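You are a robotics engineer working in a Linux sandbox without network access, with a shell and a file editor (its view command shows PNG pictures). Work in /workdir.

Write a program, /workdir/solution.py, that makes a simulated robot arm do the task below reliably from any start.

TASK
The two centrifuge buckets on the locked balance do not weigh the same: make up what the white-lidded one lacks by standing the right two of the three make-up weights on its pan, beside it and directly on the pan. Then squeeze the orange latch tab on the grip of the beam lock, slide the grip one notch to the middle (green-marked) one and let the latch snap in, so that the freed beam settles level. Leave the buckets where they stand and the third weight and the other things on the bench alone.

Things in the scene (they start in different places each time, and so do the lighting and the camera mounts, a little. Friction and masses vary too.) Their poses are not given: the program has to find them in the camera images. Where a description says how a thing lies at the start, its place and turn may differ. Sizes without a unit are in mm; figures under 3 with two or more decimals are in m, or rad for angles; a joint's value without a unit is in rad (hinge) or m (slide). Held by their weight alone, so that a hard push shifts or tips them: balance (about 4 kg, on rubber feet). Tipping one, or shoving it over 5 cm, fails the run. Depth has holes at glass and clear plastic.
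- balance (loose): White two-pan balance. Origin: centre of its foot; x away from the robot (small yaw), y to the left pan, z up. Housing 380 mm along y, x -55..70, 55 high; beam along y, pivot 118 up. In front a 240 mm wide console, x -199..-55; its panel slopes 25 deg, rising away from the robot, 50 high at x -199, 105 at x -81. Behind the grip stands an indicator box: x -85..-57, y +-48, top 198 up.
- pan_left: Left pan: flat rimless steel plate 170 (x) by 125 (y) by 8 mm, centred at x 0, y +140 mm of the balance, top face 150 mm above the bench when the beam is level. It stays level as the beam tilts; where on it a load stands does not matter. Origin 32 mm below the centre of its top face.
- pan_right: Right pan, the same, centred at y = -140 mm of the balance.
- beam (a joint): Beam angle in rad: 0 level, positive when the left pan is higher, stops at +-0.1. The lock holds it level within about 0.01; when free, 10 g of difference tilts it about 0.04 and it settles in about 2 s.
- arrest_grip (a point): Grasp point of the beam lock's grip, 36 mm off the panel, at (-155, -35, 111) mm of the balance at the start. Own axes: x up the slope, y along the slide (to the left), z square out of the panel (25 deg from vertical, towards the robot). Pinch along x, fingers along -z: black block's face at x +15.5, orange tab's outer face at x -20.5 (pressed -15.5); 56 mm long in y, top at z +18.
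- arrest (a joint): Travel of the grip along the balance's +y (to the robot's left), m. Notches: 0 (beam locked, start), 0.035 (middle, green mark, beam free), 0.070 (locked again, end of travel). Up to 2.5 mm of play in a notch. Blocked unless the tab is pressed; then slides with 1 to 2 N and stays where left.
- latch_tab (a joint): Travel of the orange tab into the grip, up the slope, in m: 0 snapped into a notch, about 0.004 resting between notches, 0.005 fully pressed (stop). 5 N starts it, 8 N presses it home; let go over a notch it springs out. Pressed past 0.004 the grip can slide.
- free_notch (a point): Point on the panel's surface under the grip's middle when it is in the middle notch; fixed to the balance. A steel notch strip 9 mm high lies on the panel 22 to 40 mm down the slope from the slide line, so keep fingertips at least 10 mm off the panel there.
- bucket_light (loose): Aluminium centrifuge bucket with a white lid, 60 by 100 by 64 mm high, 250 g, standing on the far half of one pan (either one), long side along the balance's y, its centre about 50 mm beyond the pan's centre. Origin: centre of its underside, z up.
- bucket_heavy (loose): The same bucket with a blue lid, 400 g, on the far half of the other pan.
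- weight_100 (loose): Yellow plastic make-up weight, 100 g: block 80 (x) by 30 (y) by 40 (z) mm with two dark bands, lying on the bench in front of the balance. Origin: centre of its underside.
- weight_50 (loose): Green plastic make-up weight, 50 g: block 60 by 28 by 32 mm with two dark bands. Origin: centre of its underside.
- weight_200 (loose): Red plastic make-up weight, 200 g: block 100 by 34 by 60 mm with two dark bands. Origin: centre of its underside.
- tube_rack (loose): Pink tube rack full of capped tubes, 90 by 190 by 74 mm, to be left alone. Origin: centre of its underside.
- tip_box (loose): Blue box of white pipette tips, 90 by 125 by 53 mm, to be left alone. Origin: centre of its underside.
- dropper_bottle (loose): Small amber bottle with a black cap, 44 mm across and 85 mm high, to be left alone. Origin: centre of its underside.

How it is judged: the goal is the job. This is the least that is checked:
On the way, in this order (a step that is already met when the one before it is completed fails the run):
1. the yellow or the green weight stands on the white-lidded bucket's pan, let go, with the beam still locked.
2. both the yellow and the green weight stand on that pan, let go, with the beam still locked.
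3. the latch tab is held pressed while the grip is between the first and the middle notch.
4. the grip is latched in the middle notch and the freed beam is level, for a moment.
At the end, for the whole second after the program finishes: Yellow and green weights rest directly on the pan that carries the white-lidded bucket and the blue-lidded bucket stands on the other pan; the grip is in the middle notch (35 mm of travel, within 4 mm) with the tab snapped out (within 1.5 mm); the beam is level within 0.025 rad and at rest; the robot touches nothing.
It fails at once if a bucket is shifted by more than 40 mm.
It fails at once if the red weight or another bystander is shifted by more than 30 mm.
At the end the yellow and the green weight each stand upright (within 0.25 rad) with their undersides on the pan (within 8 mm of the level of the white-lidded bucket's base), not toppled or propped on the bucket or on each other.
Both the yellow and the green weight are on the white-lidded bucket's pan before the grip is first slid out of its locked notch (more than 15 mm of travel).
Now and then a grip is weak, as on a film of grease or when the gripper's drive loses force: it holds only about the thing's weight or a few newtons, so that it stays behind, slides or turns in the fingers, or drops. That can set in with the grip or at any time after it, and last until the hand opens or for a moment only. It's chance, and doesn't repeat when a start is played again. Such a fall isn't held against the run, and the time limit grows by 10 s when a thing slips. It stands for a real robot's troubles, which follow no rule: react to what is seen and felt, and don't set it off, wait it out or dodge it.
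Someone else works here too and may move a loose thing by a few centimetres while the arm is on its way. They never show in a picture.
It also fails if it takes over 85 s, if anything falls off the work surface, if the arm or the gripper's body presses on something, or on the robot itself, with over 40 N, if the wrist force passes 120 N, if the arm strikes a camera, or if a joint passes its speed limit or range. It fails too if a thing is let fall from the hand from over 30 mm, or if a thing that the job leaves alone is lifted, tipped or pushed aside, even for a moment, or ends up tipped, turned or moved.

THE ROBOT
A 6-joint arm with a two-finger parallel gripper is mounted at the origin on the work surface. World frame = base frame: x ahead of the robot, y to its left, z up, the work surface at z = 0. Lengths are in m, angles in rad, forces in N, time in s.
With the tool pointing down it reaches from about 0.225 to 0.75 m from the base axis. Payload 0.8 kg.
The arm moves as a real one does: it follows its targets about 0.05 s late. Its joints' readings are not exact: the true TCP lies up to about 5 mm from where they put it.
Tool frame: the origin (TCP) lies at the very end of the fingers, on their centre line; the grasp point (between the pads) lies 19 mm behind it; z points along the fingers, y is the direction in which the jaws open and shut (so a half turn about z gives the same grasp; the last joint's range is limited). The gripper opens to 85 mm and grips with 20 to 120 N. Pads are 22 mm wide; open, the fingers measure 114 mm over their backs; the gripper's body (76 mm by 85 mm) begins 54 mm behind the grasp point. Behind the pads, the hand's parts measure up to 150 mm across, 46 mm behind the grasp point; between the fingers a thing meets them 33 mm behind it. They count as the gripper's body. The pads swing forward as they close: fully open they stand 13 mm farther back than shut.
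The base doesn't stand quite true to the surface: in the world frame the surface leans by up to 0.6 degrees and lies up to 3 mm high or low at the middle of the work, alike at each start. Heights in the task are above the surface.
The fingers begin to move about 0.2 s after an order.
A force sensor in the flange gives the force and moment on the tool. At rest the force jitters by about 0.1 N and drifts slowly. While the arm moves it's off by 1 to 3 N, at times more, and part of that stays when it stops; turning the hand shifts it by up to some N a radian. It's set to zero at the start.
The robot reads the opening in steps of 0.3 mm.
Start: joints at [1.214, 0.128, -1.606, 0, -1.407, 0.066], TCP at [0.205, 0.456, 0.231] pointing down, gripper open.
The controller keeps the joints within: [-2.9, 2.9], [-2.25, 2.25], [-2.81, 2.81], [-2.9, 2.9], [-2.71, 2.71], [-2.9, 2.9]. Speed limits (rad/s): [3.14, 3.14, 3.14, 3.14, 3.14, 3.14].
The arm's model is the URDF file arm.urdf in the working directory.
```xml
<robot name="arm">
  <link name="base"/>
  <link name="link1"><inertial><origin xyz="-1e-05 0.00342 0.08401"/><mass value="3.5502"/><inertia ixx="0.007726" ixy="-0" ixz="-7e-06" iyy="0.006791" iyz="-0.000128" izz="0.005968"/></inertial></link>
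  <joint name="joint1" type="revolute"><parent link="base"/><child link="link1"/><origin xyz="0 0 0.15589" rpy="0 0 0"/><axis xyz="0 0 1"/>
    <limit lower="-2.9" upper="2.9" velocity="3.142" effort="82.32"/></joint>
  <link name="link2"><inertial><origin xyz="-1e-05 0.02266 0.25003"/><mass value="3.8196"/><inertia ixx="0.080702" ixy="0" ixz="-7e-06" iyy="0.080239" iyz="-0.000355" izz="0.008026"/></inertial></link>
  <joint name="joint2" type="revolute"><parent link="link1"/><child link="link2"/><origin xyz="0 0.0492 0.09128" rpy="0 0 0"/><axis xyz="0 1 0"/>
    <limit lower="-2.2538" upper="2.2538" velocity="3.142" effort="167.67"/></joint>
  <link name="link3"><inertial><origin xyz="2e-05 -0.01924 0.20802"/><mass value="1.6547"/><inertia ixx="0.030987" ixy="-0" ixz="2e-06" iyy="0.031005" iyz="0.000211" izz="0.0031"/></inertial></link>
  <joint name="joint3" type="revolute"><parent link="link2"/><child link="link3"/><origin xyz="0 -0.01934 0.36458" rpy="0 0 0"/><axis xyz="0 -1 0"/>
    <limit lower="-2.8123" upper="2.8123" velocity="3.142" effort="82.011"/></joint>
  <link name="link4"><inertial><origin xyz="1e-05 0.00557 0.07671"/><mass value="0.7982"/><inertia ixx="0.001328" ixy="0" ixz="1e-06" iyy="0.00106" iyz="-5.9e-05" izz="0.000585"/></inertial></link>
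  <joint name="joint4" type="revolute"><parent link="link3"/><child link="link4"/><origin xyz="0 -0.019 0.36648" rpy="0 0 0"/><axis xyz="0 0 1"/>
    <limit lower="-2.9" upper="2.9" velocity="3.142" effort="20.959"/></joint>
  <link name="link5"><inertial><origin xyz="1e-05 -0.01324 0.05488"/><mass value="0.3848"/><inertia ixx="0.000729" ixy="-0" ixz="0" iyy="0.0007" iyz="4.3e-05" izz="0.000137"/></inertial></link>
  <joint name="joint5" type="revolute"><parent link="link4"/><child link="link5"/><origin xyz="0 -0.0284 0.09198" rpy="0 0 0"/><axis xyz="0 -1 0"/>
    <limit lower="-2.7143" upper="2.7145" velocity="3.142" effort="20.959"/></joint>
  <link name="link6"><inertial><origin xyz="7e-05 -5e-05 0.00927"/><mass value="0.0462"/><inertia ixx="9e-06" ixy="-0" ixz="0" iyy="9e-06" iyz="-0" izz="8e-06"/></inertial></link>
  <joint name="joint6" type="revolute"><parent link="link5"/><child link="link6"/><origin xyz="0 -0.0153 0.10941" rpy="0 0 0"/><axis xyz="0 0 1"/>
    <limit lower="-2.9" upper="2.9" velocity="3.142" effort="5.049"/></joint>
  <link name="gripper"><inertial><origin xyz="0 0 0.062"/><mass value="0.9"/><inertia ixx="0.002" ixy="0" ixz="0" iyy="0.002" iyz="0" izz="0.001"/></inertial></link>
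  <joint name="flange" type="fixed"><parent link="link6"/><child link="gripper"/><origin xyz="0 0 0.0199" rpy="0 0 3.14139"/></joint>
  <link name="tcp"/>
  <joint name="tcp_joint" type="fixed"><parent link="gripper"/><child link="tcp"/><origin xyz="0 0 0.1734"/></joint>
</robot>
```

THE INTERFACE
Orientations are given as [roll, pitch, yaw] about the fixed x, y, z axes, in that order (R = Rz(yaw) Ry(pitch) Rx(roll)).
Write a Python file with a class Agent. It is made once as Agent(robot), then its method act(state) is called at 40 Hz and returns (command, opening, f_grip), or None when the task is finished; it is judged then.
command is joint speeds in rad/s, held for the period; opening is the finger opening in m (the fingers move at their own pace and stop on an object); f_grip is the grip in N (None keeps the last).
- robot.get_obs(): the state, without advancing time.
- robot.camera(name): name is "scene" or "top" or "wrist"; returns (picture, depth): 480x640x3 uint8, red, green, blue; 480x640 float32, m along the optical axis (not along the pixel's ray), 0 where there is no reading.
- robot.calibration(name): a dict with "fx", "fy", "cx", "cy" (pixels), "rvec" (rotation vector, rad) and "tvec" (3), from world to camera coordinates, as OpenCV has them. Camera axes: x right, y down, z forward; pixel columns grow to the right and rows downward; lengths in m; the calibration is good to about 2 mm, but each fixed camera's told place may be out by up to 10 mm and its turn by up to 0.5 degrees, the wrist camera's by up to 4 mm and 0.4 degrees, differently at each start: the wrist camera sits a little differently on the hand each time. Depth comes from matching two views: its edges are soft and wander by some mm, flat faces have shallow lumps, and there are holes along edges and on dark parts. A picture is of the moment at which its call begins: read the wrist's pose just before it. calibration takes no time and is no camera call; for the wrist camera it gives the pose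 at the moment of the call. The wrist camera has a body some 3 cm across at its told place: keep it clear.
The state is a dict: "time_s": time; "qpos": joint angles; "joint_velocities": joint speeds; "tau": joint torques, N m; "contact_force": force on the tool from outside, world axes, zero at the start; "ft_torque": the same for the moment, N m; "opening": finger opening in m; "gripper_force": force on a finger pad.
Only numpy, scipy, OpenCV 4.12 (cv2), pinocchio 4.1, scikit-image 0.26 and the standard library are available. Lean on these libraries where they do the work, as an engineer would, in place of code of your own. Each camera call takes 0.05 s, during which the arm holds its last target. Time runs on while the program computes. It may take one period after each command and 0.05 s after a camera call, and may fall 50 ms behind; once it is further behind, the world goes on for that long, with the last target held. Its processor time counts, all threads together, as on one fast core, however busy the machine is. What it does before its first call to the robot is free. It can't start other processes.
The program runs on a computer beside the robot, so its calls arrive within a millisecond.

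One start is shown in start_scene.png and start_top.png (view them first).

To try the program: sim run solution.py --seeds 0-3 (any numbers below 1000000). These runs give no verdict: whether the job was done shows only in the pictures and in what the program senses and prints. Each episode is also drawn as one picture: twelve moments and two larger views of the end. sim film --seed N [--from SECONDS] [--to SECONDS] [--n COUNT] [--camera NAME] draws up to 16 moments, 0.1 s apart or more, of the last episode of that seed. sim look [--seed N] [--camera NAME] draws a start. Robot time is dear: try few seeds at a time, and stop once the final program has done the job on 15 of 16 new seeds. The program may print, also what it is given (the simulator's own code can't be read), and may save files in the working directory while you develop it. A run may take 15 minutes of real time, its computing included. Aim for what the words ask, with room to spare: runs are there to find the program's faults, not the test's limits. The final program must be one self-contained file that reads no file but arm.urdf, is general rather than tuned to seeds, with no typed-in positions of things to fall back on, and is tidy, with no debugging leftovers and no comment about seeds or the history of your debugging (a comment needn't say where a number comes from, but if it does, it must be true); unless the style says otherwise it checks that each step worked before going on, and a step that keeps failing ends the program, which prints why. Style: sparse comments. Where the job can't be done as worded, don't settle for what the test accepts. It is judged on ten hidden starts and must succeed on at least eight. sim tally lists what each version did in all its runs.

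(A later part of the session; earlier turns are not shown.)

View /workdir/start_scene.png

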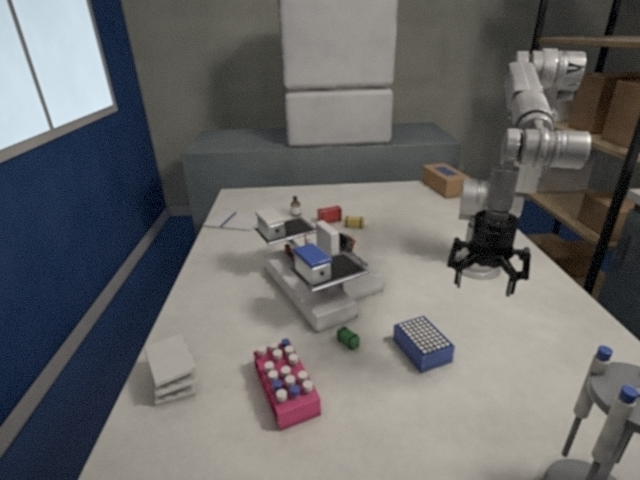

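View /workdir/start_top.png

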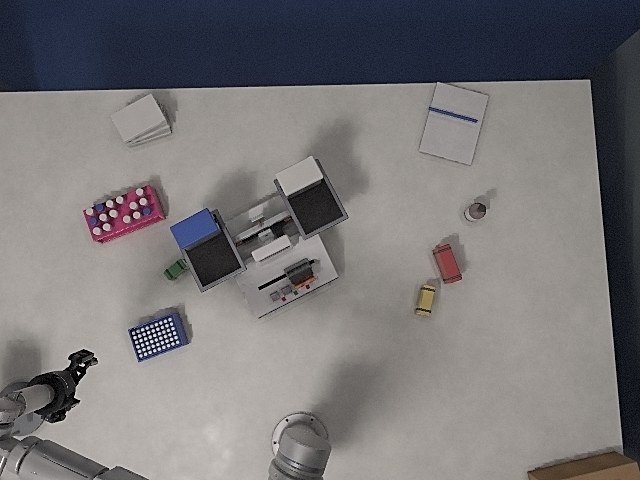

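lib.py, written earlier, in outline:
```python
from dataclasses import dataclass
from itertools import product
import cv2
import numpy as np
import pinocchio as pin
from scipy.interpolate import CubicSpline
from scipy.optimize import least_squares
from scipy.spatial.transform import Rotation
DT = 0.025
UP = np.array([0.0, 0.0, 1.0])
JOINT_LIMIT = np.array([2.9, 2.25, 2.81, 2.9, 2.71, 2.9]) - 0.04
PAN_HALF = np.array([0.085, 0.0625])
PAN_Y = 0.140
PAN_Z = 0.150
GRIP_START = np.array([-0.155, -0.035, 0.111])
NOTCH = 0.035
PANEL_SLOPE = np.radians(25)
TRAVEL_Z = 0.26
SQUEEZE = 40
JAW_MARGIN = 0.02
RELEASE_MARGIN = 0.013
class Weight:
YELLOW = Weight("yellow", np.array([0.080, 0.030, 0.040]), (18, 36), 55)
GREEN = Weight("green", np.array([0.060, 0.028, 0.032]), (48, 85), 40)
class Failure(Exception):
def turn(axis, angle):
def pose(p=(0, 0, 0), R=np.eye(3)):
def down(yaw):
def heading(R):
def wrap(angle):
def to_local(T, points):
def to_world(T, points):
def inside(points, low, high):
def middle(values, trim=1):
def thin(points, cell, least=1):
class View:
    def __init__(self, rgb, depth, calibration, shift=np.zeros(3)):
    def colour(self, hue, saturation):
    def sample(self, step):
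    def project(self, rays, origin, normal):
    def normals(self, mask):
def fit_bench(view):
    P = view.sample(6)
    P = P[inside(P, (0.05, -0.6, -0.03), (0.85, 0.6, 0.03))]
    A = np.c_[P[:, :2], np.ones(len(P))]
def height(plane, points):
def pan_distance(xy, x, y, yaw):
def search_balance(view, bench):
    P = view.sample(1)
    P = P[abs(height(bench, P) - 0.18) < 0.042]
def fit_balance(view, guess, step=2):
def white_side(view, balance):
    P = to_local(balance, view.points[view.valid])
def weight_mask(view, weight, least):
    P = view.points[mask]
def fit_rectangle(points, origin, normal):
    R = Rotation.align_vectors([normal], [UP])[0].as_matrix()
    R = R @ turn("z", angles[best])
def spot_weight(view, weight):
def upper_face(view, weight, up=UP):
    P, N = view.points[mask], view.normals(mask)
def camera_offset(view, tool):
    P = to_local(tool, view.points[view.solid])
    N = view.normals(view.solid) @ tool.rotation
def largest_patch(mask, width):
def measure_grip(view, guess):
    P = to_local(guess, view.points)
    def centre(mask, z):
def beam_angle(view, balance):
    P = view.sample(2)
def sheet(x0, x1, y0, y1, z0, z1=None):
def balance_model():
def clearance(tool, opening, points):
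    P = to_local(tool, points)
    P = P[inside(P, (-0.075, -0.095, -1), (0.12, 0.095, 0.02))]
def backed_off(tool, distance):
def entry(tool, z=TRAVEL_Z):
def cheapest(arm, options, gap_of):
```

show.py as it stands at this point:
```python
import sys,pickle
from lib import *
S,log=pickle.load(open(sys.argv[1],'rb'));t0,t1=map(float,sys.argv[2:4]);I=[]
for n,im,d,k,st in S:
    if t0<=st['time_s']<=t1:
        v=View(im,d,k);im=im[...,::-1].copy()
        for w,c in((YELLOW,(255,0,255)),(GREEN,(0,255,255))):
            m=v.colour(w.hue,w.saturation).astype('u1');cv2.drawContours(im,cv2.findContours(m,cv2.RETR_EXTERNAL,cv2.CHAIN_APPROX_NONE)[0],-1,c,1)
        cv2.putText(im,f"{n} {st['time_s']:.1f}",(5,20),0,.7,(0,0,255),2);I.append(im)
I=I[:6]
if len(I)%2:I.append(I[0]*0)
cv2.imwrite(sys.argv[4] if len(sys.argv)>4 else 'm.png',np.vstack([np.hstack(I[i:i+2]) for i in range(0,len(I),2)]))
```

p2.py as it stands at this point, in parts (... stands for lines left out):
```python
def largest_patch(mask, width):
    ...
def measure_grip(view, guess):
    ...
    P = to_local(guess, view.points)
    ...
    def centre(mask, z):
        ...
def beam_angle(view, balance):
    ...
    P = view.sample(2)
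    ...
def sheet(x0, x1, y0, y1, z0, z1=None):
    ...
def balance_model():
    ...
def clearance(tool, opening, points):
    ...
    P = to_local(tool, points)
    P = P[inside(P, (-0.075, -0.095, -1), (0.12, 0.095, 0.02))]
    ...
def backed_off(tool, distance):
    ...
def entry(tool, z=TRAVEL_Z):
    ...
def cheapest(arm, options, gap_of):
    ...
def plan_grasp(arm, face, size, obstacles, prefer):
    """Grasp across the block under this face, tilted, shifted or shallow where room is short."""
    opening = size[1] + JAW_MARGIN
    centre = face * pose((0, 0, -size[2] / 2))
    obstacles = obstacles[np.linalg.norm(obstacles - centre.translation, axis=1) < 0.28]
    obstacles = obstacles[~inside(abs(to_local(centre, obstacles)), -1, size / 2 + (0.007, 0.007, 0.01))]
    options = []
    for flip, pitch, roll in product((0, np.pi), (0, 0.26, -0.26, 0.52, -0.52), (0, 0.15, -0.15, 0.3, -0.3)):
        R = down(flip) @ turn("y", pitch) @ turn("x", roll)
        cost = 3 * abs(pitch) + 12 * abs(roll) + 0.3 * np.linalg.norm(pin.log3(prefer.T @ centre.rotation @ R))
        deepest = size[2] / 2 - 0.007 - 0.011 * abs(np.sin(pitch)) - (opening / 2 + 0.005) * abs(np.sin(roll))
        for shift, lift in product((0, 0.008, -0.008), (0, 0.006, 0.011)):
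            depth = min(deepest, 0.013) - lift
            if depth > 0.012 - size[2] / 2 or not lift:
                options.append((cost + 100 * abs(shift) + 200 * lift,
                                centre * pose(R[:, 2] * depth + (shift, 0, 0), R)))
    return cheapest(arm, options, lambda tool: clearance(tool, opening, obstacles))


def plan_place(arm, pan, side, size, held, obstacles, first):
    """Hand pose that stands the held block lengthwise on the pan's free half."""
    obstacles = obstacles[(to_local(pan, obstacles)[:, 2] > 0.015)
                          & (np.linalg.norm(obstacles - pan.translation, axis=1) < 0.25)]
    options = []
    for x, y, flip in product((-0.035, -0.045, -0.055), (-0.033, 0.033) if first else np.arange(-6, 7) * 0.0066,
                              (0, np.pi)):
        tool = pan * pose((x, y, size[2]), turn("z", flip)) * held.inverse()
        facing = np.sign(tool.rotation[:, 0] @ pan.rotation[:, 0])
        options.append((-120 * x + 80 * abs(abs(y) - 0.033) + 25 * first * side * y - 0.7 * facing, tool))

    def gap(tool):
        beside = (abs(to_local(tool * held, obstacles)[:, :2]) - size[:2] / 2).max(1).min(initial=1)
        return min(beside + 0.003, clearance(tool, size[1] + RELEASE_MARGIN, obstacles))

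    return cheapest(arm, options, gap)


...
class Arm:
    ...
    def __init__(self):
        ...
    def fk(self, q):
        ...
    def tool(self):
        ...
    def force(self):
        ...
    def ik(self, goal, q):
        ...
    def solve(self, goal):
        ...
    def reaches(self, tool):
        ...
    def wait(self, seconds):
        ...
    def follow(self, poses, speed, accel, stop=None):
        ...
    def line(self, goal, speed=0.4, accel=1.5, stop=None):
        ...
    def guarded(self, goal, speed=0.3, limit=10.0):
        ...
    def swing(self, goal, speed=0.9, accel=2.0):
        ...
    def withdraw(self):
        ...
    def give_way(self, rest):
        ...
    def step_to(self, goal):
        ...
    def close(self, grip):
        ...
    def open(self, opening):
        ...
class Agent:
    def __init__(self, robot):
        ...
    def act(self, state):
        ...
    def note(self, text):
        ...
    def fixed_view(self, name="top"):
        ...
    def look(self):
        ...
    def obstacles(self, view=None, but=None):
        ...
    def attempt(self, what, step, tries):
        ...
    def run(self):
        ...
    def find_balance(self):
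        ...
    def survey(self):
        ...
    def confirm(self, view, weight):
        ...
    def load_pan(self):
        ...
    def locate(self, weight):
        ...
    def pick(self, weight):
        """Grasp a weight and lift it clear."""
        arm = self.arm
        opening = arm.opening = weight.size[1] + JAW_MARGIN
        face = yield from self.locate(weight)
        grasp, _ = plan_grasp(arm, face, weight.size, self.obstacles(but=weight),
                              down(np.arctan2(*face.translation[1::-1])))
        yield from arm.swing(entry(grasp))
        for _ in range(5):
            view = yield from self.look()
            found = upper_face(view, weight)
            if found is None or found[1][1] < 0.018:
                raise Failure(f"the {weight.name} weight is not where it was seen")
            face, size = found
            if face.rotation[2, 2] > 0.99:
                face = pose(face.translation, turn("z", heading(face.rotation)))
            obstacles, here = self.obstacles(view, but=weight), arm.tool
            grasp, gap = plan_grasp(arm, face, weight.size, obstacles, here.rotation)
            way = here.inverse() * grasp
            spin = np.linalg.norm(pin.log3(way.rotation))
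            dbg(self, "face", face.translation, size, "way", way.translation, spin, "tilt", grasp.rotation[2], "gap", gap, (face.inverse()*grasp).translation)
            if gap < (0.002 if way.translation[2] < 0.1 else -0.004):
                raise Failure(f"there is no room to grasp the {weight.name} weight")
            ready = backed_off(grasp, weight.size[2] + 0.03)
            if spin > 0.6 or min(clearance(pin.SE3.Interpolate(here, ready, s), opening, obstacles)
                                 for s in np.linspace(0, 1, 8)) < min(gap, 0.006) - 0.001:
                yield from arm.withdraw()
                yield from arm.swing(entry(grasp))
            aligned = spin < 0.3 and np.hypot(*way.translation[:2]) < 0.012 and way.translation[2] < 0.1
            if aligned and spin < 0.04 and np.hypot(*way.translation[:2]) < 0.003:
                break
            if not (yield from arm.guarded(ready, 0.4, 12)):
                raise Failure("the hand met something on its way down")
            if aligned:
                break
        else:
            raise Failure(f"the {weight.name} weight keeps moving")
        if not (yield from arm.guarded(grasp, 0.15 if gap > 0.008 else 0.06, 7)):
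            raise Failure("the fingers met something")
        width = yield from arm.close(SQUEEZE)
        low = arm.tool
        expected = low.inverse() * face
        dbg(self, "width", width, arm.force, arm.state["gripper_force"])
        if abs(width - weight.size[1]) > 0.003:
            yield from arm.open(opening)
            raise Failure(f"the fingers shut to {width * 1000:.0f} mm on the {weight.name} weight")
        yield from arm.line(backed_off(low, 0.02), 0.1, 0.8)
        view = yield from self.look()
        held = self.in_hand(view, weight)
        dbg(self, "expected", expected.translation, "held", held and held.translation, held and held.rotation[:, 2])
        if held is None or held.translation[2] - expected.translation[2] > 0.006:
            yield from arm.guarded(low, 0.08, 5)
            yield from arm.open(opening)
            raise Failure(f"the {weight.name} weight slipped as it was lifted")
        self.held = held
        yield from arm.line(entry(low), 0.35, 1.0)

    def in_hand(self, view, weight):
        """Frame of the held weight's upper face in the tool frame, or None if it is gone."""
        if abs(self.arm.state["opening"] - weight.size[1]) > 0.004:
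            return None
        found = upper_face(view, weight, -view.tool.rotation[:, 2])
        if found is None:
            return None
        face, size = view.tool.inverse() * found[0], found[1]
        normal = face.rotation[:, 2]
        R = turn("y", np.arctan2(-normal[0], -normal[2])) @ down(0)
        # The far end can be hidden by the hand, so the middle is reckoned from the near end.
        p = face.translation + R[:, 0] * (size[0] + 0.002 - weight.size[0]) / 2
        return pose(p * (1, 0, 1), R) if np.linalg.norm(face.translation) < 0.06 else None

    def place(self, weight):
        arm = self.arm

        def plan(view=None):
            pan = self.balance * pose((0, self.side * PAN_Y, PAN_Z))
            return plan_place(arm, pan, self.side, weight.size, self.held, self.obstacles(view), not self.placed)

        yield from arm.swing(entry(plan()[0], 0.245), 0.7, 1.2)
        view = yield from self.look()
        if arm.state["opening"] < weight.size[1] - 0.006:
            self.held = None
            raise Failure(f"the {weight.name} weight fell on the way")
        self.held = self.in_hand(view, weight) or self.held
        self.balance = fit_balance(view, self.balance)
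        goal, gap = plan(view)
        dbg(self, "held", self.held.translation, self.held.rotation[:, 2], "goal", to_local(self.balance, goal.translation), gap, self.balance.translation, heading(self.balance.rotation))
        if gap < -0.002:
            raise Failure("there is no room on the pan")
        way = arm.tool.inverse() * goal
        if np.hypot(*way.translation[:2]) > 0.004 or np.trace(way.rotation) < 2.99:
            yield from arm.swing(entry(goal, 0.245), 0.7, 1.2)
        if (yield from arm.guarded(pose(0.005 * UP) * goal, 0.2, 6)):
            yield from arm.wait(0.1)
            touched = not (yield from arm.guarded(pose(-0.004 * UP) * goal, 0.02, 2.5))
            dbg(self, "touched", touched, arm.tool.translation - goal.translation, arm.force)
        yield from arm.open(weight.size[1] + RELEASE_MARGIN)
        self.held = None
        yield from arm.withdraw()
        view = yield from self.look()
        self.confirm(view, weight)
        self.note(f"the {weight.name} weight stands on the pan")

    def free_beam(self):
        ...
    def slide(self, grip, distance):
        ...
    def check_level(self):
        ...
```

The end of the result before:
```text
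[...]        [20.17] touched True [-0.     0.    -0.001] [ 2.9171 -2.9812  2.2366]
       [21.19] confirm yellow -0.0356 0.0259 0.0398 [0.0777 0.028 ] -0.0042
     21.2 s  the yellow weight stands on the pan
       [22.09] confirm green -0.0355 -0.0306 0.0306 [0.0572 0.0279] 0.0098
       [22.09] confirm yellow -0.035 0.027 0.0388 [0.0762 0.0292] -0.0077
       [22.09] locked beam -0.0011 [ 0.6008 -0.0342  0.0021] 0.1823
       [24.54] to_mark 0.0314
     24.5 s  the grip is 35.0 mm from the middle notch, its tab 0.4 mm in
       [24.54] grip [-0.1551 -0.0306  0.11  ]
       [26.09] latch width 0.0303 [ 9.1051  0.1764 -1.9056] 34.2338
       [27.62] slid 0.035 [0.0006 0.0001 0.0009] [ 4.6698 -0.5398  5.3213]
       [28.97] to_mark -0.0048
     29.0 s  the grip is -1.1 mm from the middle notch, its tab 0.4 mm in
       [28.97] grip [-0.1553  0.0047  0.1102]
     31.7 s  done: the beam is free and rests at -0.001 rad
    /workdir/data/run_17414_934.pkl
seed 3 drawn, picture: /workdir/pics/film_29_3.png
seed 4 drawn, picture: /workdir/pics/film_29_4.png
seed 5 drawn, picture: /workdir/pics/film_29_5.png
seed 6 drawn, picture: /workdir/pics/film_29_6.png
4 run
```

```bash
cd /workdir; python3 - <<'E'
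s=open('p2.py').read()
s=s.replace("""        if abs(width - weight.size[1]) > 0.003:
            yield from arm.open(opening)""","""        wedge = 0.03 * abs(grasp.rotation[:, 1] @ face.rotation[:, 2])
        if not -0.003 < width - weight.size[1] < 0.002 + wedge:
            yield from arm.open(opening)""")
s=s.replace("""        if abs(self.arm.state["opening"] - weight.size[1]) > 0.004:
            return None""","""        if self.arm.state["opening"] < weight.size[1] - 0.006:
            return None""")
s=s.replace("""        R = turn("y", np.arctan2(-normal[0], -normal[2])) @ down(0)
""","""        R = turn("y", np.arctan2(-normal[0], -normal[2])) @ turn("x", np.arcsin(normal[1])) @ down(0)
""")
s=s.replace("return pose(p * (1, 0, 1), R) if","return pose(p, R) if")
s=s.replace("def plan_place(arm, pan, side, size, held, obstacles, first):","def plan_place(arm, pan, side, size, held, obstacles, first):")
s=s.replace("clearance(tool, size[1] + RELEASE_MARGIN, obstacles))",'clearance(tool, arm.state["opening"] + RELEASE_MARGIN, obstacles))')
s=s.replace("arm.open(weight.size[1] + RELEASE_MARGIN)",'arm.open(max(arm.state["opening"], weight.size[1]) + RELEASE_MARGIN)')
s=s.replace("12 * abs(roll)","16 * abs(roll)")
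open('p2.py','w').write(s)
E
cat p1.py p2.py dbg.py > dev.py; sim run dev.py --seeds 4-4 | cut -c1-230 | head -32;  sim run dev.py --seeds 7-12 > o.txt; grep -v '^       \[\|drawn' o.txt | cut -c1-250
```

```text
seed 4: ran (35.32 s, 0.72 s of it while the program computed)
  peaks (forces smoothed over 0.04 s; joint_speed as a share of its limit): {'wrist_N': 10.98, 'joint_speed': 0.69}
  printed:
      1.9 s  the white lid is on the left pan
       [3.13] face [0.4245 0.308  0.0291] [0.0564 0.0251] way [0.0014 0.0024 0.2536] 0.2623 tilt [ 0.4969  0.     -0.8678] gap 0.0087 [-0.0092  0.     -0.0139]
       [4.28] face [0.4255 0.3082 0.0305] [0.058  0.0259] way [ 0.0015 -0.0001  0.0613] 0.0 tilt [ 0.4969  0.     -0.8678] gap 0.0085 [-0.0092  0.     -0.0139]
       [5.63] width 0.0271 [-0.7602  3.4821 -2.5197] 43.1969
       [6.23] expected [ 0.0149 -0.     -0.0073] held [ 0.0153 -0.     -0.0075] [ 0.5102 -0.0058 -0.86  ]
       [8.98] held [ 0.0152  0.0002 -0.0075] [ 0.5089 -0.0059 -0.8608] goal [-0.0443  0.1733  0.1678] 0.02 [ 0.5994  0.1084 -0.003 ] -0.1567
       [10.58] touched True [-0.     -0.     -0.0022] [-0.7829  4.6782  0.978 ]
       [11.66] confirm green -0.0348 0.0331 0.0318 [0.0577 0.026 ] 3.1411
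     11.7 s  the green weight stands on the pan
       [13.42] face [ 0.5188 -0.1272  0.0335] [0.0785 0.0285] way [-0.0042 -0.0006  0.288 ] 0.0 tilt [ 0.4969 -0.1297 -0.8581] gap 0.0126 [ 0.0065 -0.0005 -0.0226]
       [14.73] face [ 0.5194 -0.1274  0.0356] [0.077  0.0287] way [0.0085 0.0005 0.0724] 0.0175 tilt [ 0.4969 -0.1297 -0.8581] gap 0.0107 [-0.0015 -0.0005 -0.0226]
       [16.36] width 0.0316 [-0.839   4.4809 -2.7932] 37.655
       [16.96] expected [ 0.0099 -0.0026 -0.0202] held [ 0.0112 -0.0006 -0.0203] [ 0.5154 -0.1053 -0.8504]
       [20.08] held [ 0.0116 -0.0006 -0.0201] [ 0.5149 -0.1072 -0.8505] goal [-0.0345  0.1155  0.1669] 0.0069 [ 0.5999  0.1088 -0.0035] -0.1458
       [21.13] touched True [-0.    -0.     0.005] [-3.0937  5.0889 -3.0198]
       [22.21] confirm yellow -0.0349 -0.0253 0.0395 [0.0768 0.0283] -3.1006
     22.2 s  the yellow weight stands on the pan
       [23.26] confirm green -0.0333 0.0316 0.0315 [0.0573 0.028 ] 3.1355
       [23.26] confirm yellow -0.0344 -0.0258 0.0395 [0.0765 0.0297] -3.1301
       [23.26] locked beam 0.0011 [ 0.5974  0.1091 -0.0036] -0.1512
       [25.16] to_mark 0.0321
     25.2 s  the grip is 35.0 mm from the middle notch, its tab 0.5 mm in
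       [25.16] grip [-0.1528 -0.0337  0.1114]
       [26.68] latch width 0.0303 [ 9.0649  0.0384 -1.9087] 35.1996
       [28.21] slid 0.035 [ 0.0005 -0.0001  0.0008] [ 4.3686 -2.6245  4.2154]
     29.6 s  freeing the beam: the grip or its green mark is not in view
       [31.47] to_mark -0.003
     31.5 s  the grip is -0.1 mm from the middle notch, its tab 0.6 mm in
       [31.47] grip [-0.153   0.0011  0.1112]
seed 7: ran (34.11 s, 0.96 s of it while the program computed)
  peaks (forces smoothed over 0.04 s; joint_speed as a share of its limit): {'wrist_N': 10.44, 'joint_speed': 0.74}
  printed:
      2.6 s  the white lid is on the left pan
     12.0 s  the green weight stands on the pan
     22.6 s  the yellow weight stands on the pan
     25.7 s  the grip is 35.0 mm from the middle notch, its tab 0.4 mm in
     30.1 s  the grip is -1.1 mm from the middle notch, its tab 0.5 mm in
     32.8 s  done: the beam is free and rests at 0.001 rad
    /workdir/data/run_17610_665.pkl
seed 8: ran (35.21 s, 0.81 s of it while the program computed)
  peaks (forces smoothed over 0.04 s; joint_speed as a share of its limit): {'wrist_N': 9.36, 'joint_speed': 0.73}; upsets: ['weight_100 was moved 16 mm at 4.5 s']
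  printed:
      2.5 s  the white lid is on the right pan
     12.1 s  the green weight stands on the pan
     21.6 s  the yellow weight stands on the pan
     24.8 s  the grip is 35.0 mm from the middle notch, its tab 0.6 mm in
     29.3 s  freeing the beam: the grip or its green mark is not in view
     31.1 s  the grip is -0.3 mm from the middle notch, its tab 0.5 mm in
     33.9 s  done: the beam is free and rests at -0.001 rad
    /workdir/data/run_17612_136.pkl
seed 9: ran (33.71 s, 0.91 s of it while the program computed)
  peaks (forces smoothed over 0.04 s; joint_speed as a share of its limit): {'wrist_N': 9.04, 'joint_speed': 0.74}; upsets: ['weight_100 was moved 22 mm at 13.9 s']
  printed:
      2.6 s  the white lid is on the right pan
     12.4 s  the green weight stands on the pan
     21.9 s  the yellow weight stands on the pan
     25.2 s  the grip is 35.0 mm from the middle notch, its tab 0.5 mm in
     29.6 s  the grip is -1.2 mm from the middle notch, its tab 0.6 mm in
     32.3 s  done: the beam is free and rests at -0.001 rad
    /workdir/data/run_17609_36.pkl
seed 10: ran (33.51 s, 0.73 s of it while the program computed)
  peaks (forces smoothed over 0.04 s; joint_speed as a share of its limit): {'wrist_N': 10.73, 'joint_speed': 0.73}
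  printed:
      2.4 s  the white lid is on the left pan
     12.5 s  the green weight stands on the pan
     21.9 s  the yellow weight stands on the pan
     25.0 s  the grip is 35.0 mm from the middle notch, its tab 0.4 mm in
     29.4 s  the grip is -0.5 mm from the middle notch, its tab 0.5 mm in
     32.1 s  done: the beam is free and rests at 0.001 rad
    /workdir/data/run_17611_836.pkl
seed 11: ran (31.57 s, 0.49 s of it while the program computed)
  peaks (forces smoothed over 0.04 s; joint_speed as a share of its limit): {'wrist_N': 10.51, 'joint_speed': 0.67}
  printed:
      2.0 s  the white lid is on the right pan
     11.4 s  the green weight stands on the pan
     20.3 s  the yellow weight stands on the pan
     23.1 s  the grip is 35.0 mm from the middle notch, its tab 0.4 mm in
     27.8 s  the grip is -0.6 mm from the middle notch, its tab 0.5 mm in
     30.2 s  done: the beam is free and rests at -0.001 rad
    /workdir/data/run_17661_724.pkl
seed 12: ran (41.18 s, 0.28 s of it while the program computed)
  peaks (forces smoothed over 0.04 s; joint_speed as a share of its limit): {'wrist_N': 9.12, 'joint_speed': 0.73}
  printed:
      1.7 s  the white lid is on the left pan
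      9.1 s  loading the pan: the green weight fell on the way
     19.6 s  the green weight stands on the pan
     29.4 s  the yellow weight stands on the pan
     32.7 s  the grip is 35.0 mm from the middle notch, its tab 0.4 mm in
     37.1 s  the grip is -0.9 mm from the middle notch, its tab 0.5 mm in
     39.8 s  done: the beam is free and rests at 0.001 rad
    /workdir/data/run_17697_976.pkl
6 run
```

```bash
cd /workdir; sed -n '/^seed 12: ran/,/19.6 s/p' o.txt | cut -c1-220; cat p1.py p2.py > lib.py; cat > lg.py <<'E'
from lib import *
import pickle,sys
np.set_printoptions(precision=3,suppress=True,linewidth=200)
A=Arm();S,log=pickle.load(open(sys.argv[1],'rb'))
for st,o in log[::int(sys.argv[4])]:
    if float(sys.argv[2])<st['time_s']<float(sys.argv[3]):print(round(st['time_s'],2),A.fk(st['qpos']).translation,st['contact_force'],round(st['opening'],4),round(st['gripper_force'],1))
E
python3 lg.py data/run_17697_976.pkl 5 9.1 3; python3 show.py data/run_17697_976.pkl 5.5 13; python3 show.py data/run_17612_136.pkl 29 32 m2.png
```

View /workdir/m.png

View /workdir/m2.png

```text
seed 12: ran (41.18 s, 0.28 s of it while the program computed)
  peaks (forces smoothed over 0.04 s; joint_speed as a share of its limit): {'wrist_N': 9.12, 'joint_speed': 0.73}
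  printed:
      1.7 s  the white lid is on the left pan
       [3.15] face [ 0.4572 -0.278   0.034 ] [0.0573 0.0258] way [ 0.0037 -0.0044  0.251 ] 0.0001 tilt [ 0.  0. -1.] gap 0.02 [ 0.     0.    -0.025]
       [4.20] face [ 0.4577 -0.2786  0.0346] [0.0583 0.0266] way [ 0.0008 -0.0002  0.0614] 0.0175 tilt [ 0.  0. -1.] gap 0.02 [ 0.     0.    -0.025]
       [5.50] width 0.0274 [ 1.6462  1.919  -0.6426] 41.6009
       [6.00] expected [ 0.      0.     -0.0248] held [ 0.0007  0.     -0.0253] [ 0.0153  0.0021 -0.9999]
      9.1 s  loading the pan: the green weight fell on the way
       [11.05] face [ 0.457  -0.2795  0.034 ] [0.0573 0.0256] way [ 0.0029 -0.0049  0.251 ] 0.0001 tilt [ 0.  0. -1.] gap 0.02 [ 0.     0.    -0.025]
       [12.10] face [ 0.4575 -0.2801  0.0345] [0.0586 0.0266] way [ 0.0007 -0.0002  0.0615] 0.0175 tilt [ 0.  0. -1.] gap 0.02 [ 0.     0.    -0.025]
       [13.40] width 0.0274 [ 1.7177  2.1026 -0.7635] 41.634
       [13.90] expected [ 0.     -0.     -0.0248] held [ 0.0011 -0.     -0.0252] [ 0.0112 -0.0093 -0.9999]
       [17.10] held [ 0.0009  0.0001 -0.0252] [ 0.0122 -0.0103 -0.9999] goal [-0.0356  0.1734  0.1568] 0.02 [0.5485 0.1902 0.0041] 0.4496
       [18.52] touched True [-0.     -0.     -0.0014] [-0.3747  1.3375  2.7833]
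       [19.55] confirm green -0.0352 0.0333 0.0322 [0.0575 0.0266] 0.0043
     19.6 s  the green weight stands on the pan
5.05 [ 0.457 -0.278  0.009] [2.101 1.939 0.685] 0.0479 0.0
5.12 [ 0.457 -0.278  0.009] [1.756 1.709 0.164] 0.0479 0.0
5.2 [ 0.457 -0.279  0.009] [1.823 1.753 0.587] 0.0479 0.0
5.28 [ 0.457 -0.279  0.009] [2.022 1.68  0.017] 0.0421 0.0
5.35 [ 0.458 -0.279  0.009] [1.915 1.884 0.281] 0.031 0.0
5.42 [ 0.458 -0.279  0.01 ] [2.655 1.58  0.161] 0.0274 41.6
5.5 [ 0.458 -0.279  0.01 ] [ 1.646  1.919 -0.643] 0.0274 41.6
5.58 [ 0.458 -0.279  0.01 ] [ 2.196  1.657 -0.23 ] 0.0274 41.1
5.65 [ 0.457 -0.279  0.011] [ 1.953  1.855 -1.861] 0.0277 13.1
5.72 [ 0.457 -0.278  0.016] [ 1.294  1.867 -1.499] 0.028 6.4
5.8 [ 0.457 -0.278  0.024] [ 1.648  2.072 -0.048] 0.028 6.1
5.88 [ 0.458 -0.279  0.03 ] [2.23  1.557 0.378] 0.028 6.0
5.95 [ 0.459 -0.279  0.031] [ 2.123  1.797 -0.927] 0.028 6.0
6.08 [ 0.458 -0.279  0.031] [ 2.244  1.878 -0.676] 0.028 6.0
6.15 [ 0.458 -0.279  0.031] [ 2.058  1.545 -0.407] 0.028 6.0
6.22 [ 0.457 -0.279  0.031] [ 1.678  1.933 -1.128] 0.028 6.0
6.3 [ 0.456 -0.278  0.035] [ 1.178  2.073 -1.702] 0.028 5.2
6.38 [ 0.456 -0.278  0.045] [ 2.091  1.631 -1.587] 0.0277 1.3
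6.45 [ 0.457 -0.278  0.061] [ 2.536  1.396 -2.055] 0.0163 0.0
6.53 [ 0.457 -0.278  0.08 ] [ 1.676  1.479 -1.448] 0.0042 0.0
6.6 [ 0.457 -0.278  0.103] [ 1.927  2.311 -1.196] 0.0 0.0
6.67 [ 0.457 -0.278  0.128] [1.588 1.563 0.192] 0.0 0.0
6.75 [ 0.457 -0.279  0.155] [2.17  2.1   1.866] 0.0 0.0
6.83 [ 0.457 -0.279  0.18 ] [0.955 2.289 0.25 ] 0.0 0.0
6.9 [ 0.458 -0.279  0.204] [1.759 3.461 0.768] 0.0 0.0
6.97 [ 0.458 -0.279  0.225] [2.51  2.627 0.335] 0.0 0.0
7.05 [ 0.458 -0.279  0.241] [ 2.895  2.228 -0.501] 0.0 0.0
7.12 [ 0.458 -0.279  0.252] [1.531 2.005 0.952] 0.0 0.0
7.2 [ 0.458 -0.279  0.258] [1.289 1.687 1.155] 0.0 0.0
7.28 [ 0.458 -0.279  0.26 ] [1.791 1.833 0.33 ] 0.0 0.0
7.35 [ 0.458 -0.279  0.26 ] [1.665 1.998 0.227] 0.0 0.0
7.42 [ 0.458 -0.279  0.26 ] [1.467 1.157 0.369] 0.0 0.0
7.5 [ 0.459 -0.276  0.26 ] [1.513 0.993 0.312] 0.0 0.0
7.58 [ 0.463 -0.27   0.26 ] [1.835 0.568 0.507] 0.0 0.0
7.65 [ 0.47  -0.258  0.26 ] [0.796 0.556 0.769] 0.0 0.0
7.72 [ 0.479 -0.24   0.259] [1.449 0.659 0.284] 0.0 0.0
7.8 [ 0.491 -0.216  0.259] [1.381 1.84  0.85 ] 0.0 0.0
7.88 [ 0.504 -0.185  0.258] [ 3.124  0.565 -0.855] 0.0 0.0
7.95 [ 0.516 -0.149  0.257] [1.384 1.105 0.856] 0.0 0.0
8.03 [ 0.527 -0.107  0.256] [ 2.017  0.415 -1.403] 0.0 0.0
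8.1 [ 0.534 -0.061  0.254] [-0.294  1.45   0.407] 0.0 0.0
8.18 [ 0.538 -0.012  0.253] [ 2.139  2.033 -1.735] 0.0 0.0
8.25 [0.537 0.037 0.252] [ 4.473  1.972 -0.399] 0.0 0.0
8.32 [0.533 0.084 0.251] [ 1.01   0.847 -0.749] 0.0 0.0
8.4 [0.524 0.128 0.249] [0.242 1.645 0.875] 0.0 0.0
8.47 [0.513 0.167 0.248] [-0.508  3.203 -0.045] 0.0 0.0
8.55 [0.502 0.2   0.247] [-0.668  2.603 -0.136] 0.0 0.0
8.62 [0.49  0.227 0.247] [-1.384  1.99  -0.083] 0.0 0.0
8.7 [0.481 0.247 0.246] [-0.348  1.896  0.278] 0.0 0.0
8.78 [0.474 0.261 0.246] [-1.129  2.362 -0.283] 0.0 0.0
8.85 [0.469 0.269 0.246] [-0.57   1.759 -0.415] 0.0 0.0
8.93 [0.468 0.272 0.245] [-0.393  1.448 -0.14 ] 0.0 0.0
9.0 [0.467 0.272 0.245] [0.04  1.202 0.077] 0.0 0.0
9.07 [0.468 0.272 0.245] [0.053 1.397 0.238] 0.0 0.0
```

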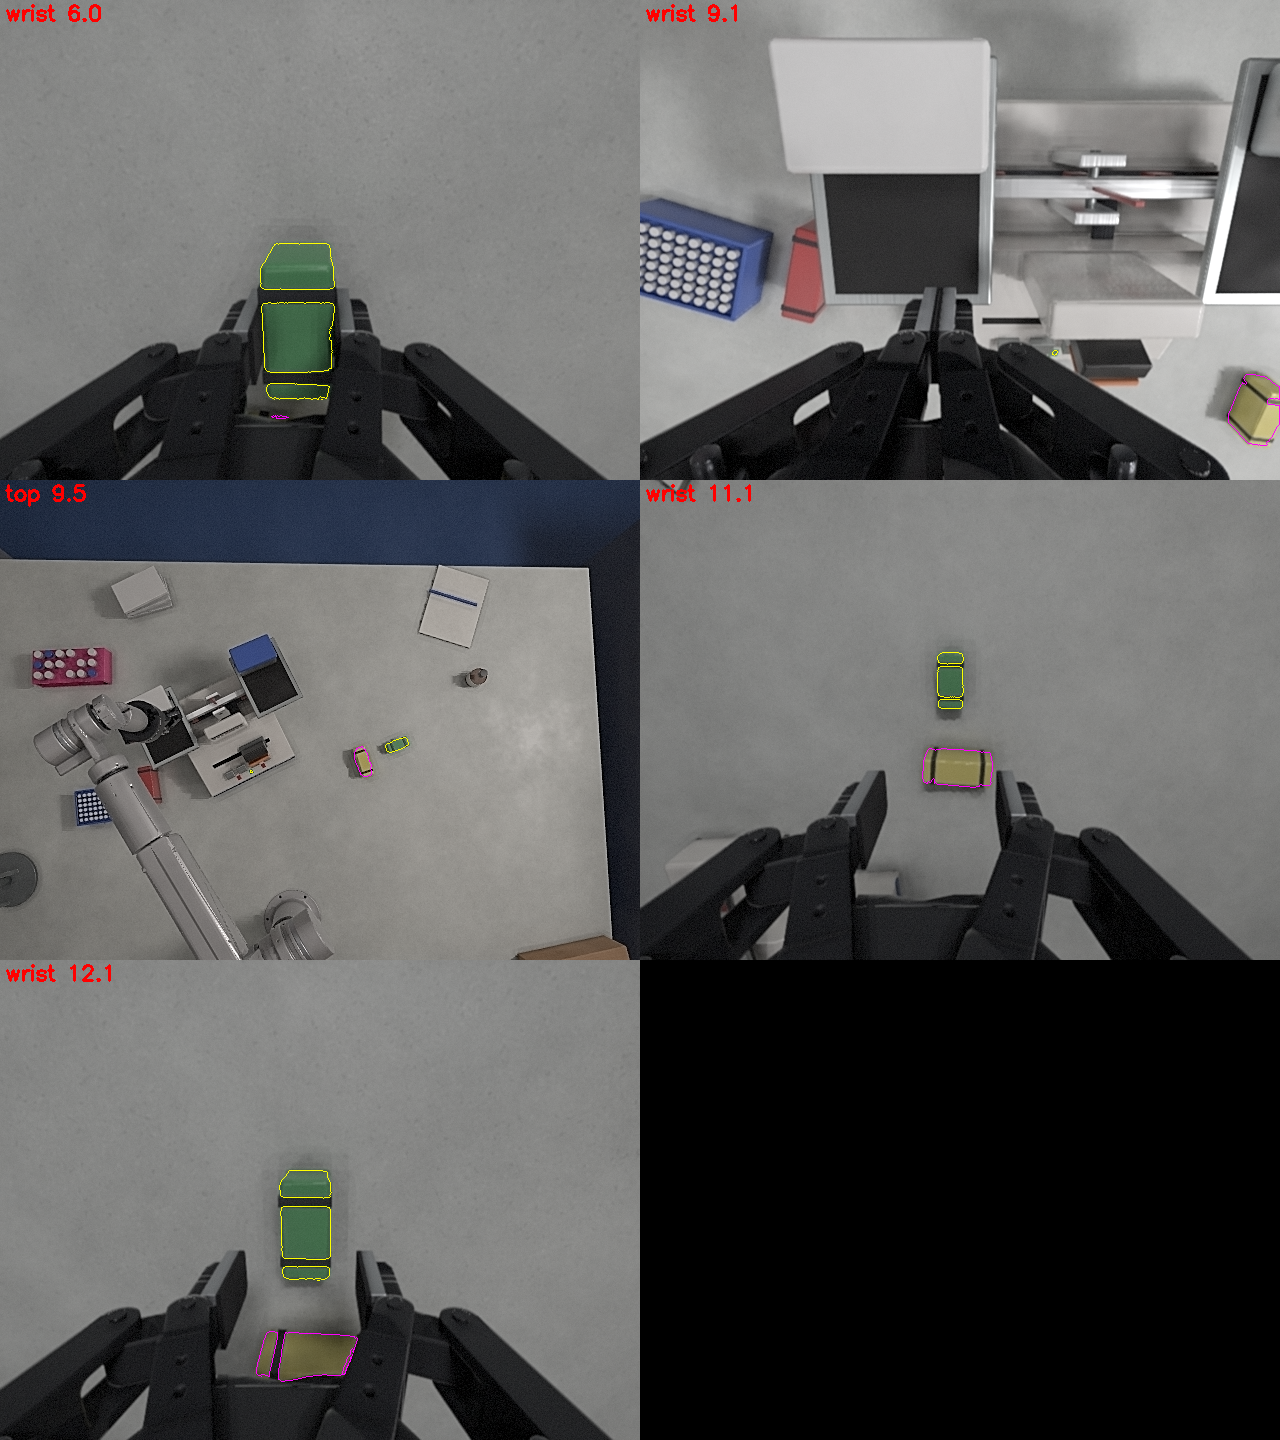

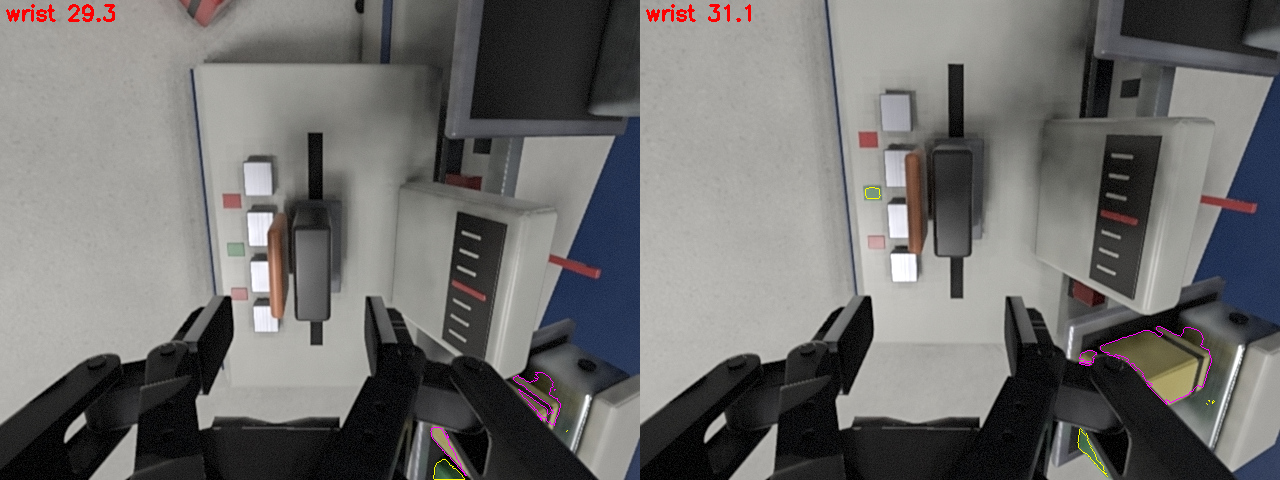

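```bash
cd /workdir; cat > scan.py <<'E'
import pickle,glob,sys,numpy as np
for f in sys.argv[1:]:
    S,log=pickle.load(open(f,'rb'));seg=[];out=[]
    for st,o in log:
        if o is not None and o[1]==0:seg.append((st['time_s'],st['gripper_force'],st['opening']))
        elif seg:
            a=np.array(seg)[18:];seg=[]
            if len(a):out.append(f"{a[0,0]:.0f}s:{a[:,1].min():.0f}-{a[:,1].max():.0f}")
    print(f[9:],*out)
E
python3 scan.py data/run_*; python3 lg.py data/run_17697_976.pkl 6.1 6.5 1
```

```text
17152_180.pkl
17176_529.pkl 7s:40-40 17s:39-39 28s:31-35
17193_109.pkl 6s:18-40 18s:40-40 27s:39-40 37s:32-35
17413_949.pkl 6s:41-41 16s:40-41 26s:32-35
17414_934.pkl 6s:41-41 15s:40-40 26s:32-34
17415_710.pkl 6s:41-41 16s:40-40 27s:32-35
17442_803.pkl 7s:43-43
17543_431.pkl 6s:28-43 16s:38-38 27s:31-35
17609_36.pkl 6s:41-41 16s:40-40 27s:31-34
17610_665.pkl 6s:41-41 16s:41-41 27s:32-35
17611_836.pkl 6s:42-42 16s:40-40 26s:31-35
17612_136.pkl 6s:42-42 16s:40-40 26s:31-34
17661_724.pkl 6s:41-41 15s:40-40 25s:30-33
17697_976.pkl 5s:0-42 13s:42-42 24s:40-40 34s:31-35
6.12 [ 0.458 -0.279  0.031] [ 2.284  1.852 -0.572] 0.028 6.0
6.15 [ 0.458 -0.279  0.031] [ 2.058  1.545 -0.407] 0.028 6.0
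6.17 [ 0.458 -0.279  0.031] [ 2.276  1.992 -0.095] 0.028 6.0
6.2 [ 0.458 -0.279  0.031] [ 1.709  1.936 -0.802] 0.028 6.0
6.22 [ 0.457 -0.279  0.031] [ 1.678  1.933 -1.128] 0.028 6.0
6.25 [ 0.457 -0.278  0.032] [ 1.468  2.036 -1.487] 0.028 5.8
6.28 [ 0.457 -0.278  0.033] [ 1.252  1.886 -1.6  ] 0.028 5.6
6.3 [ 0.456 -0.278  0.035] [ 1.178  2.073 -1.702] 0.028 5.2
6.33 [ 0.456 -0.278  0.038] [ 1.495  1.164 -2.184] 0.028 4.5
6.35 [ 0.456 -0.278  0.041] [ 2.211  1.593 -1.772] 0.028 3.7
6.38 [ 0.456 -0.278  0.045] [ 2.091  1.631 -1.587] 0.0277 1.3
6.4 [ 0.456 -0.278  0.05 ] [ 2.119  1.455 -1.703] 0.0241 0.0
6.42 [ 0.457 -0.278  0.055] [ 1.853  0.999 -2.118] 0.0202 0.0
6.45 [ 0.457 -0.278  0.061] [ 2.536  1.396 -2.055] 0.0163 0.0
6.47 [ 0.457 -0.278  0.067] [ 3.549  2.283 -1.1  ] 0.0121 0.0
```

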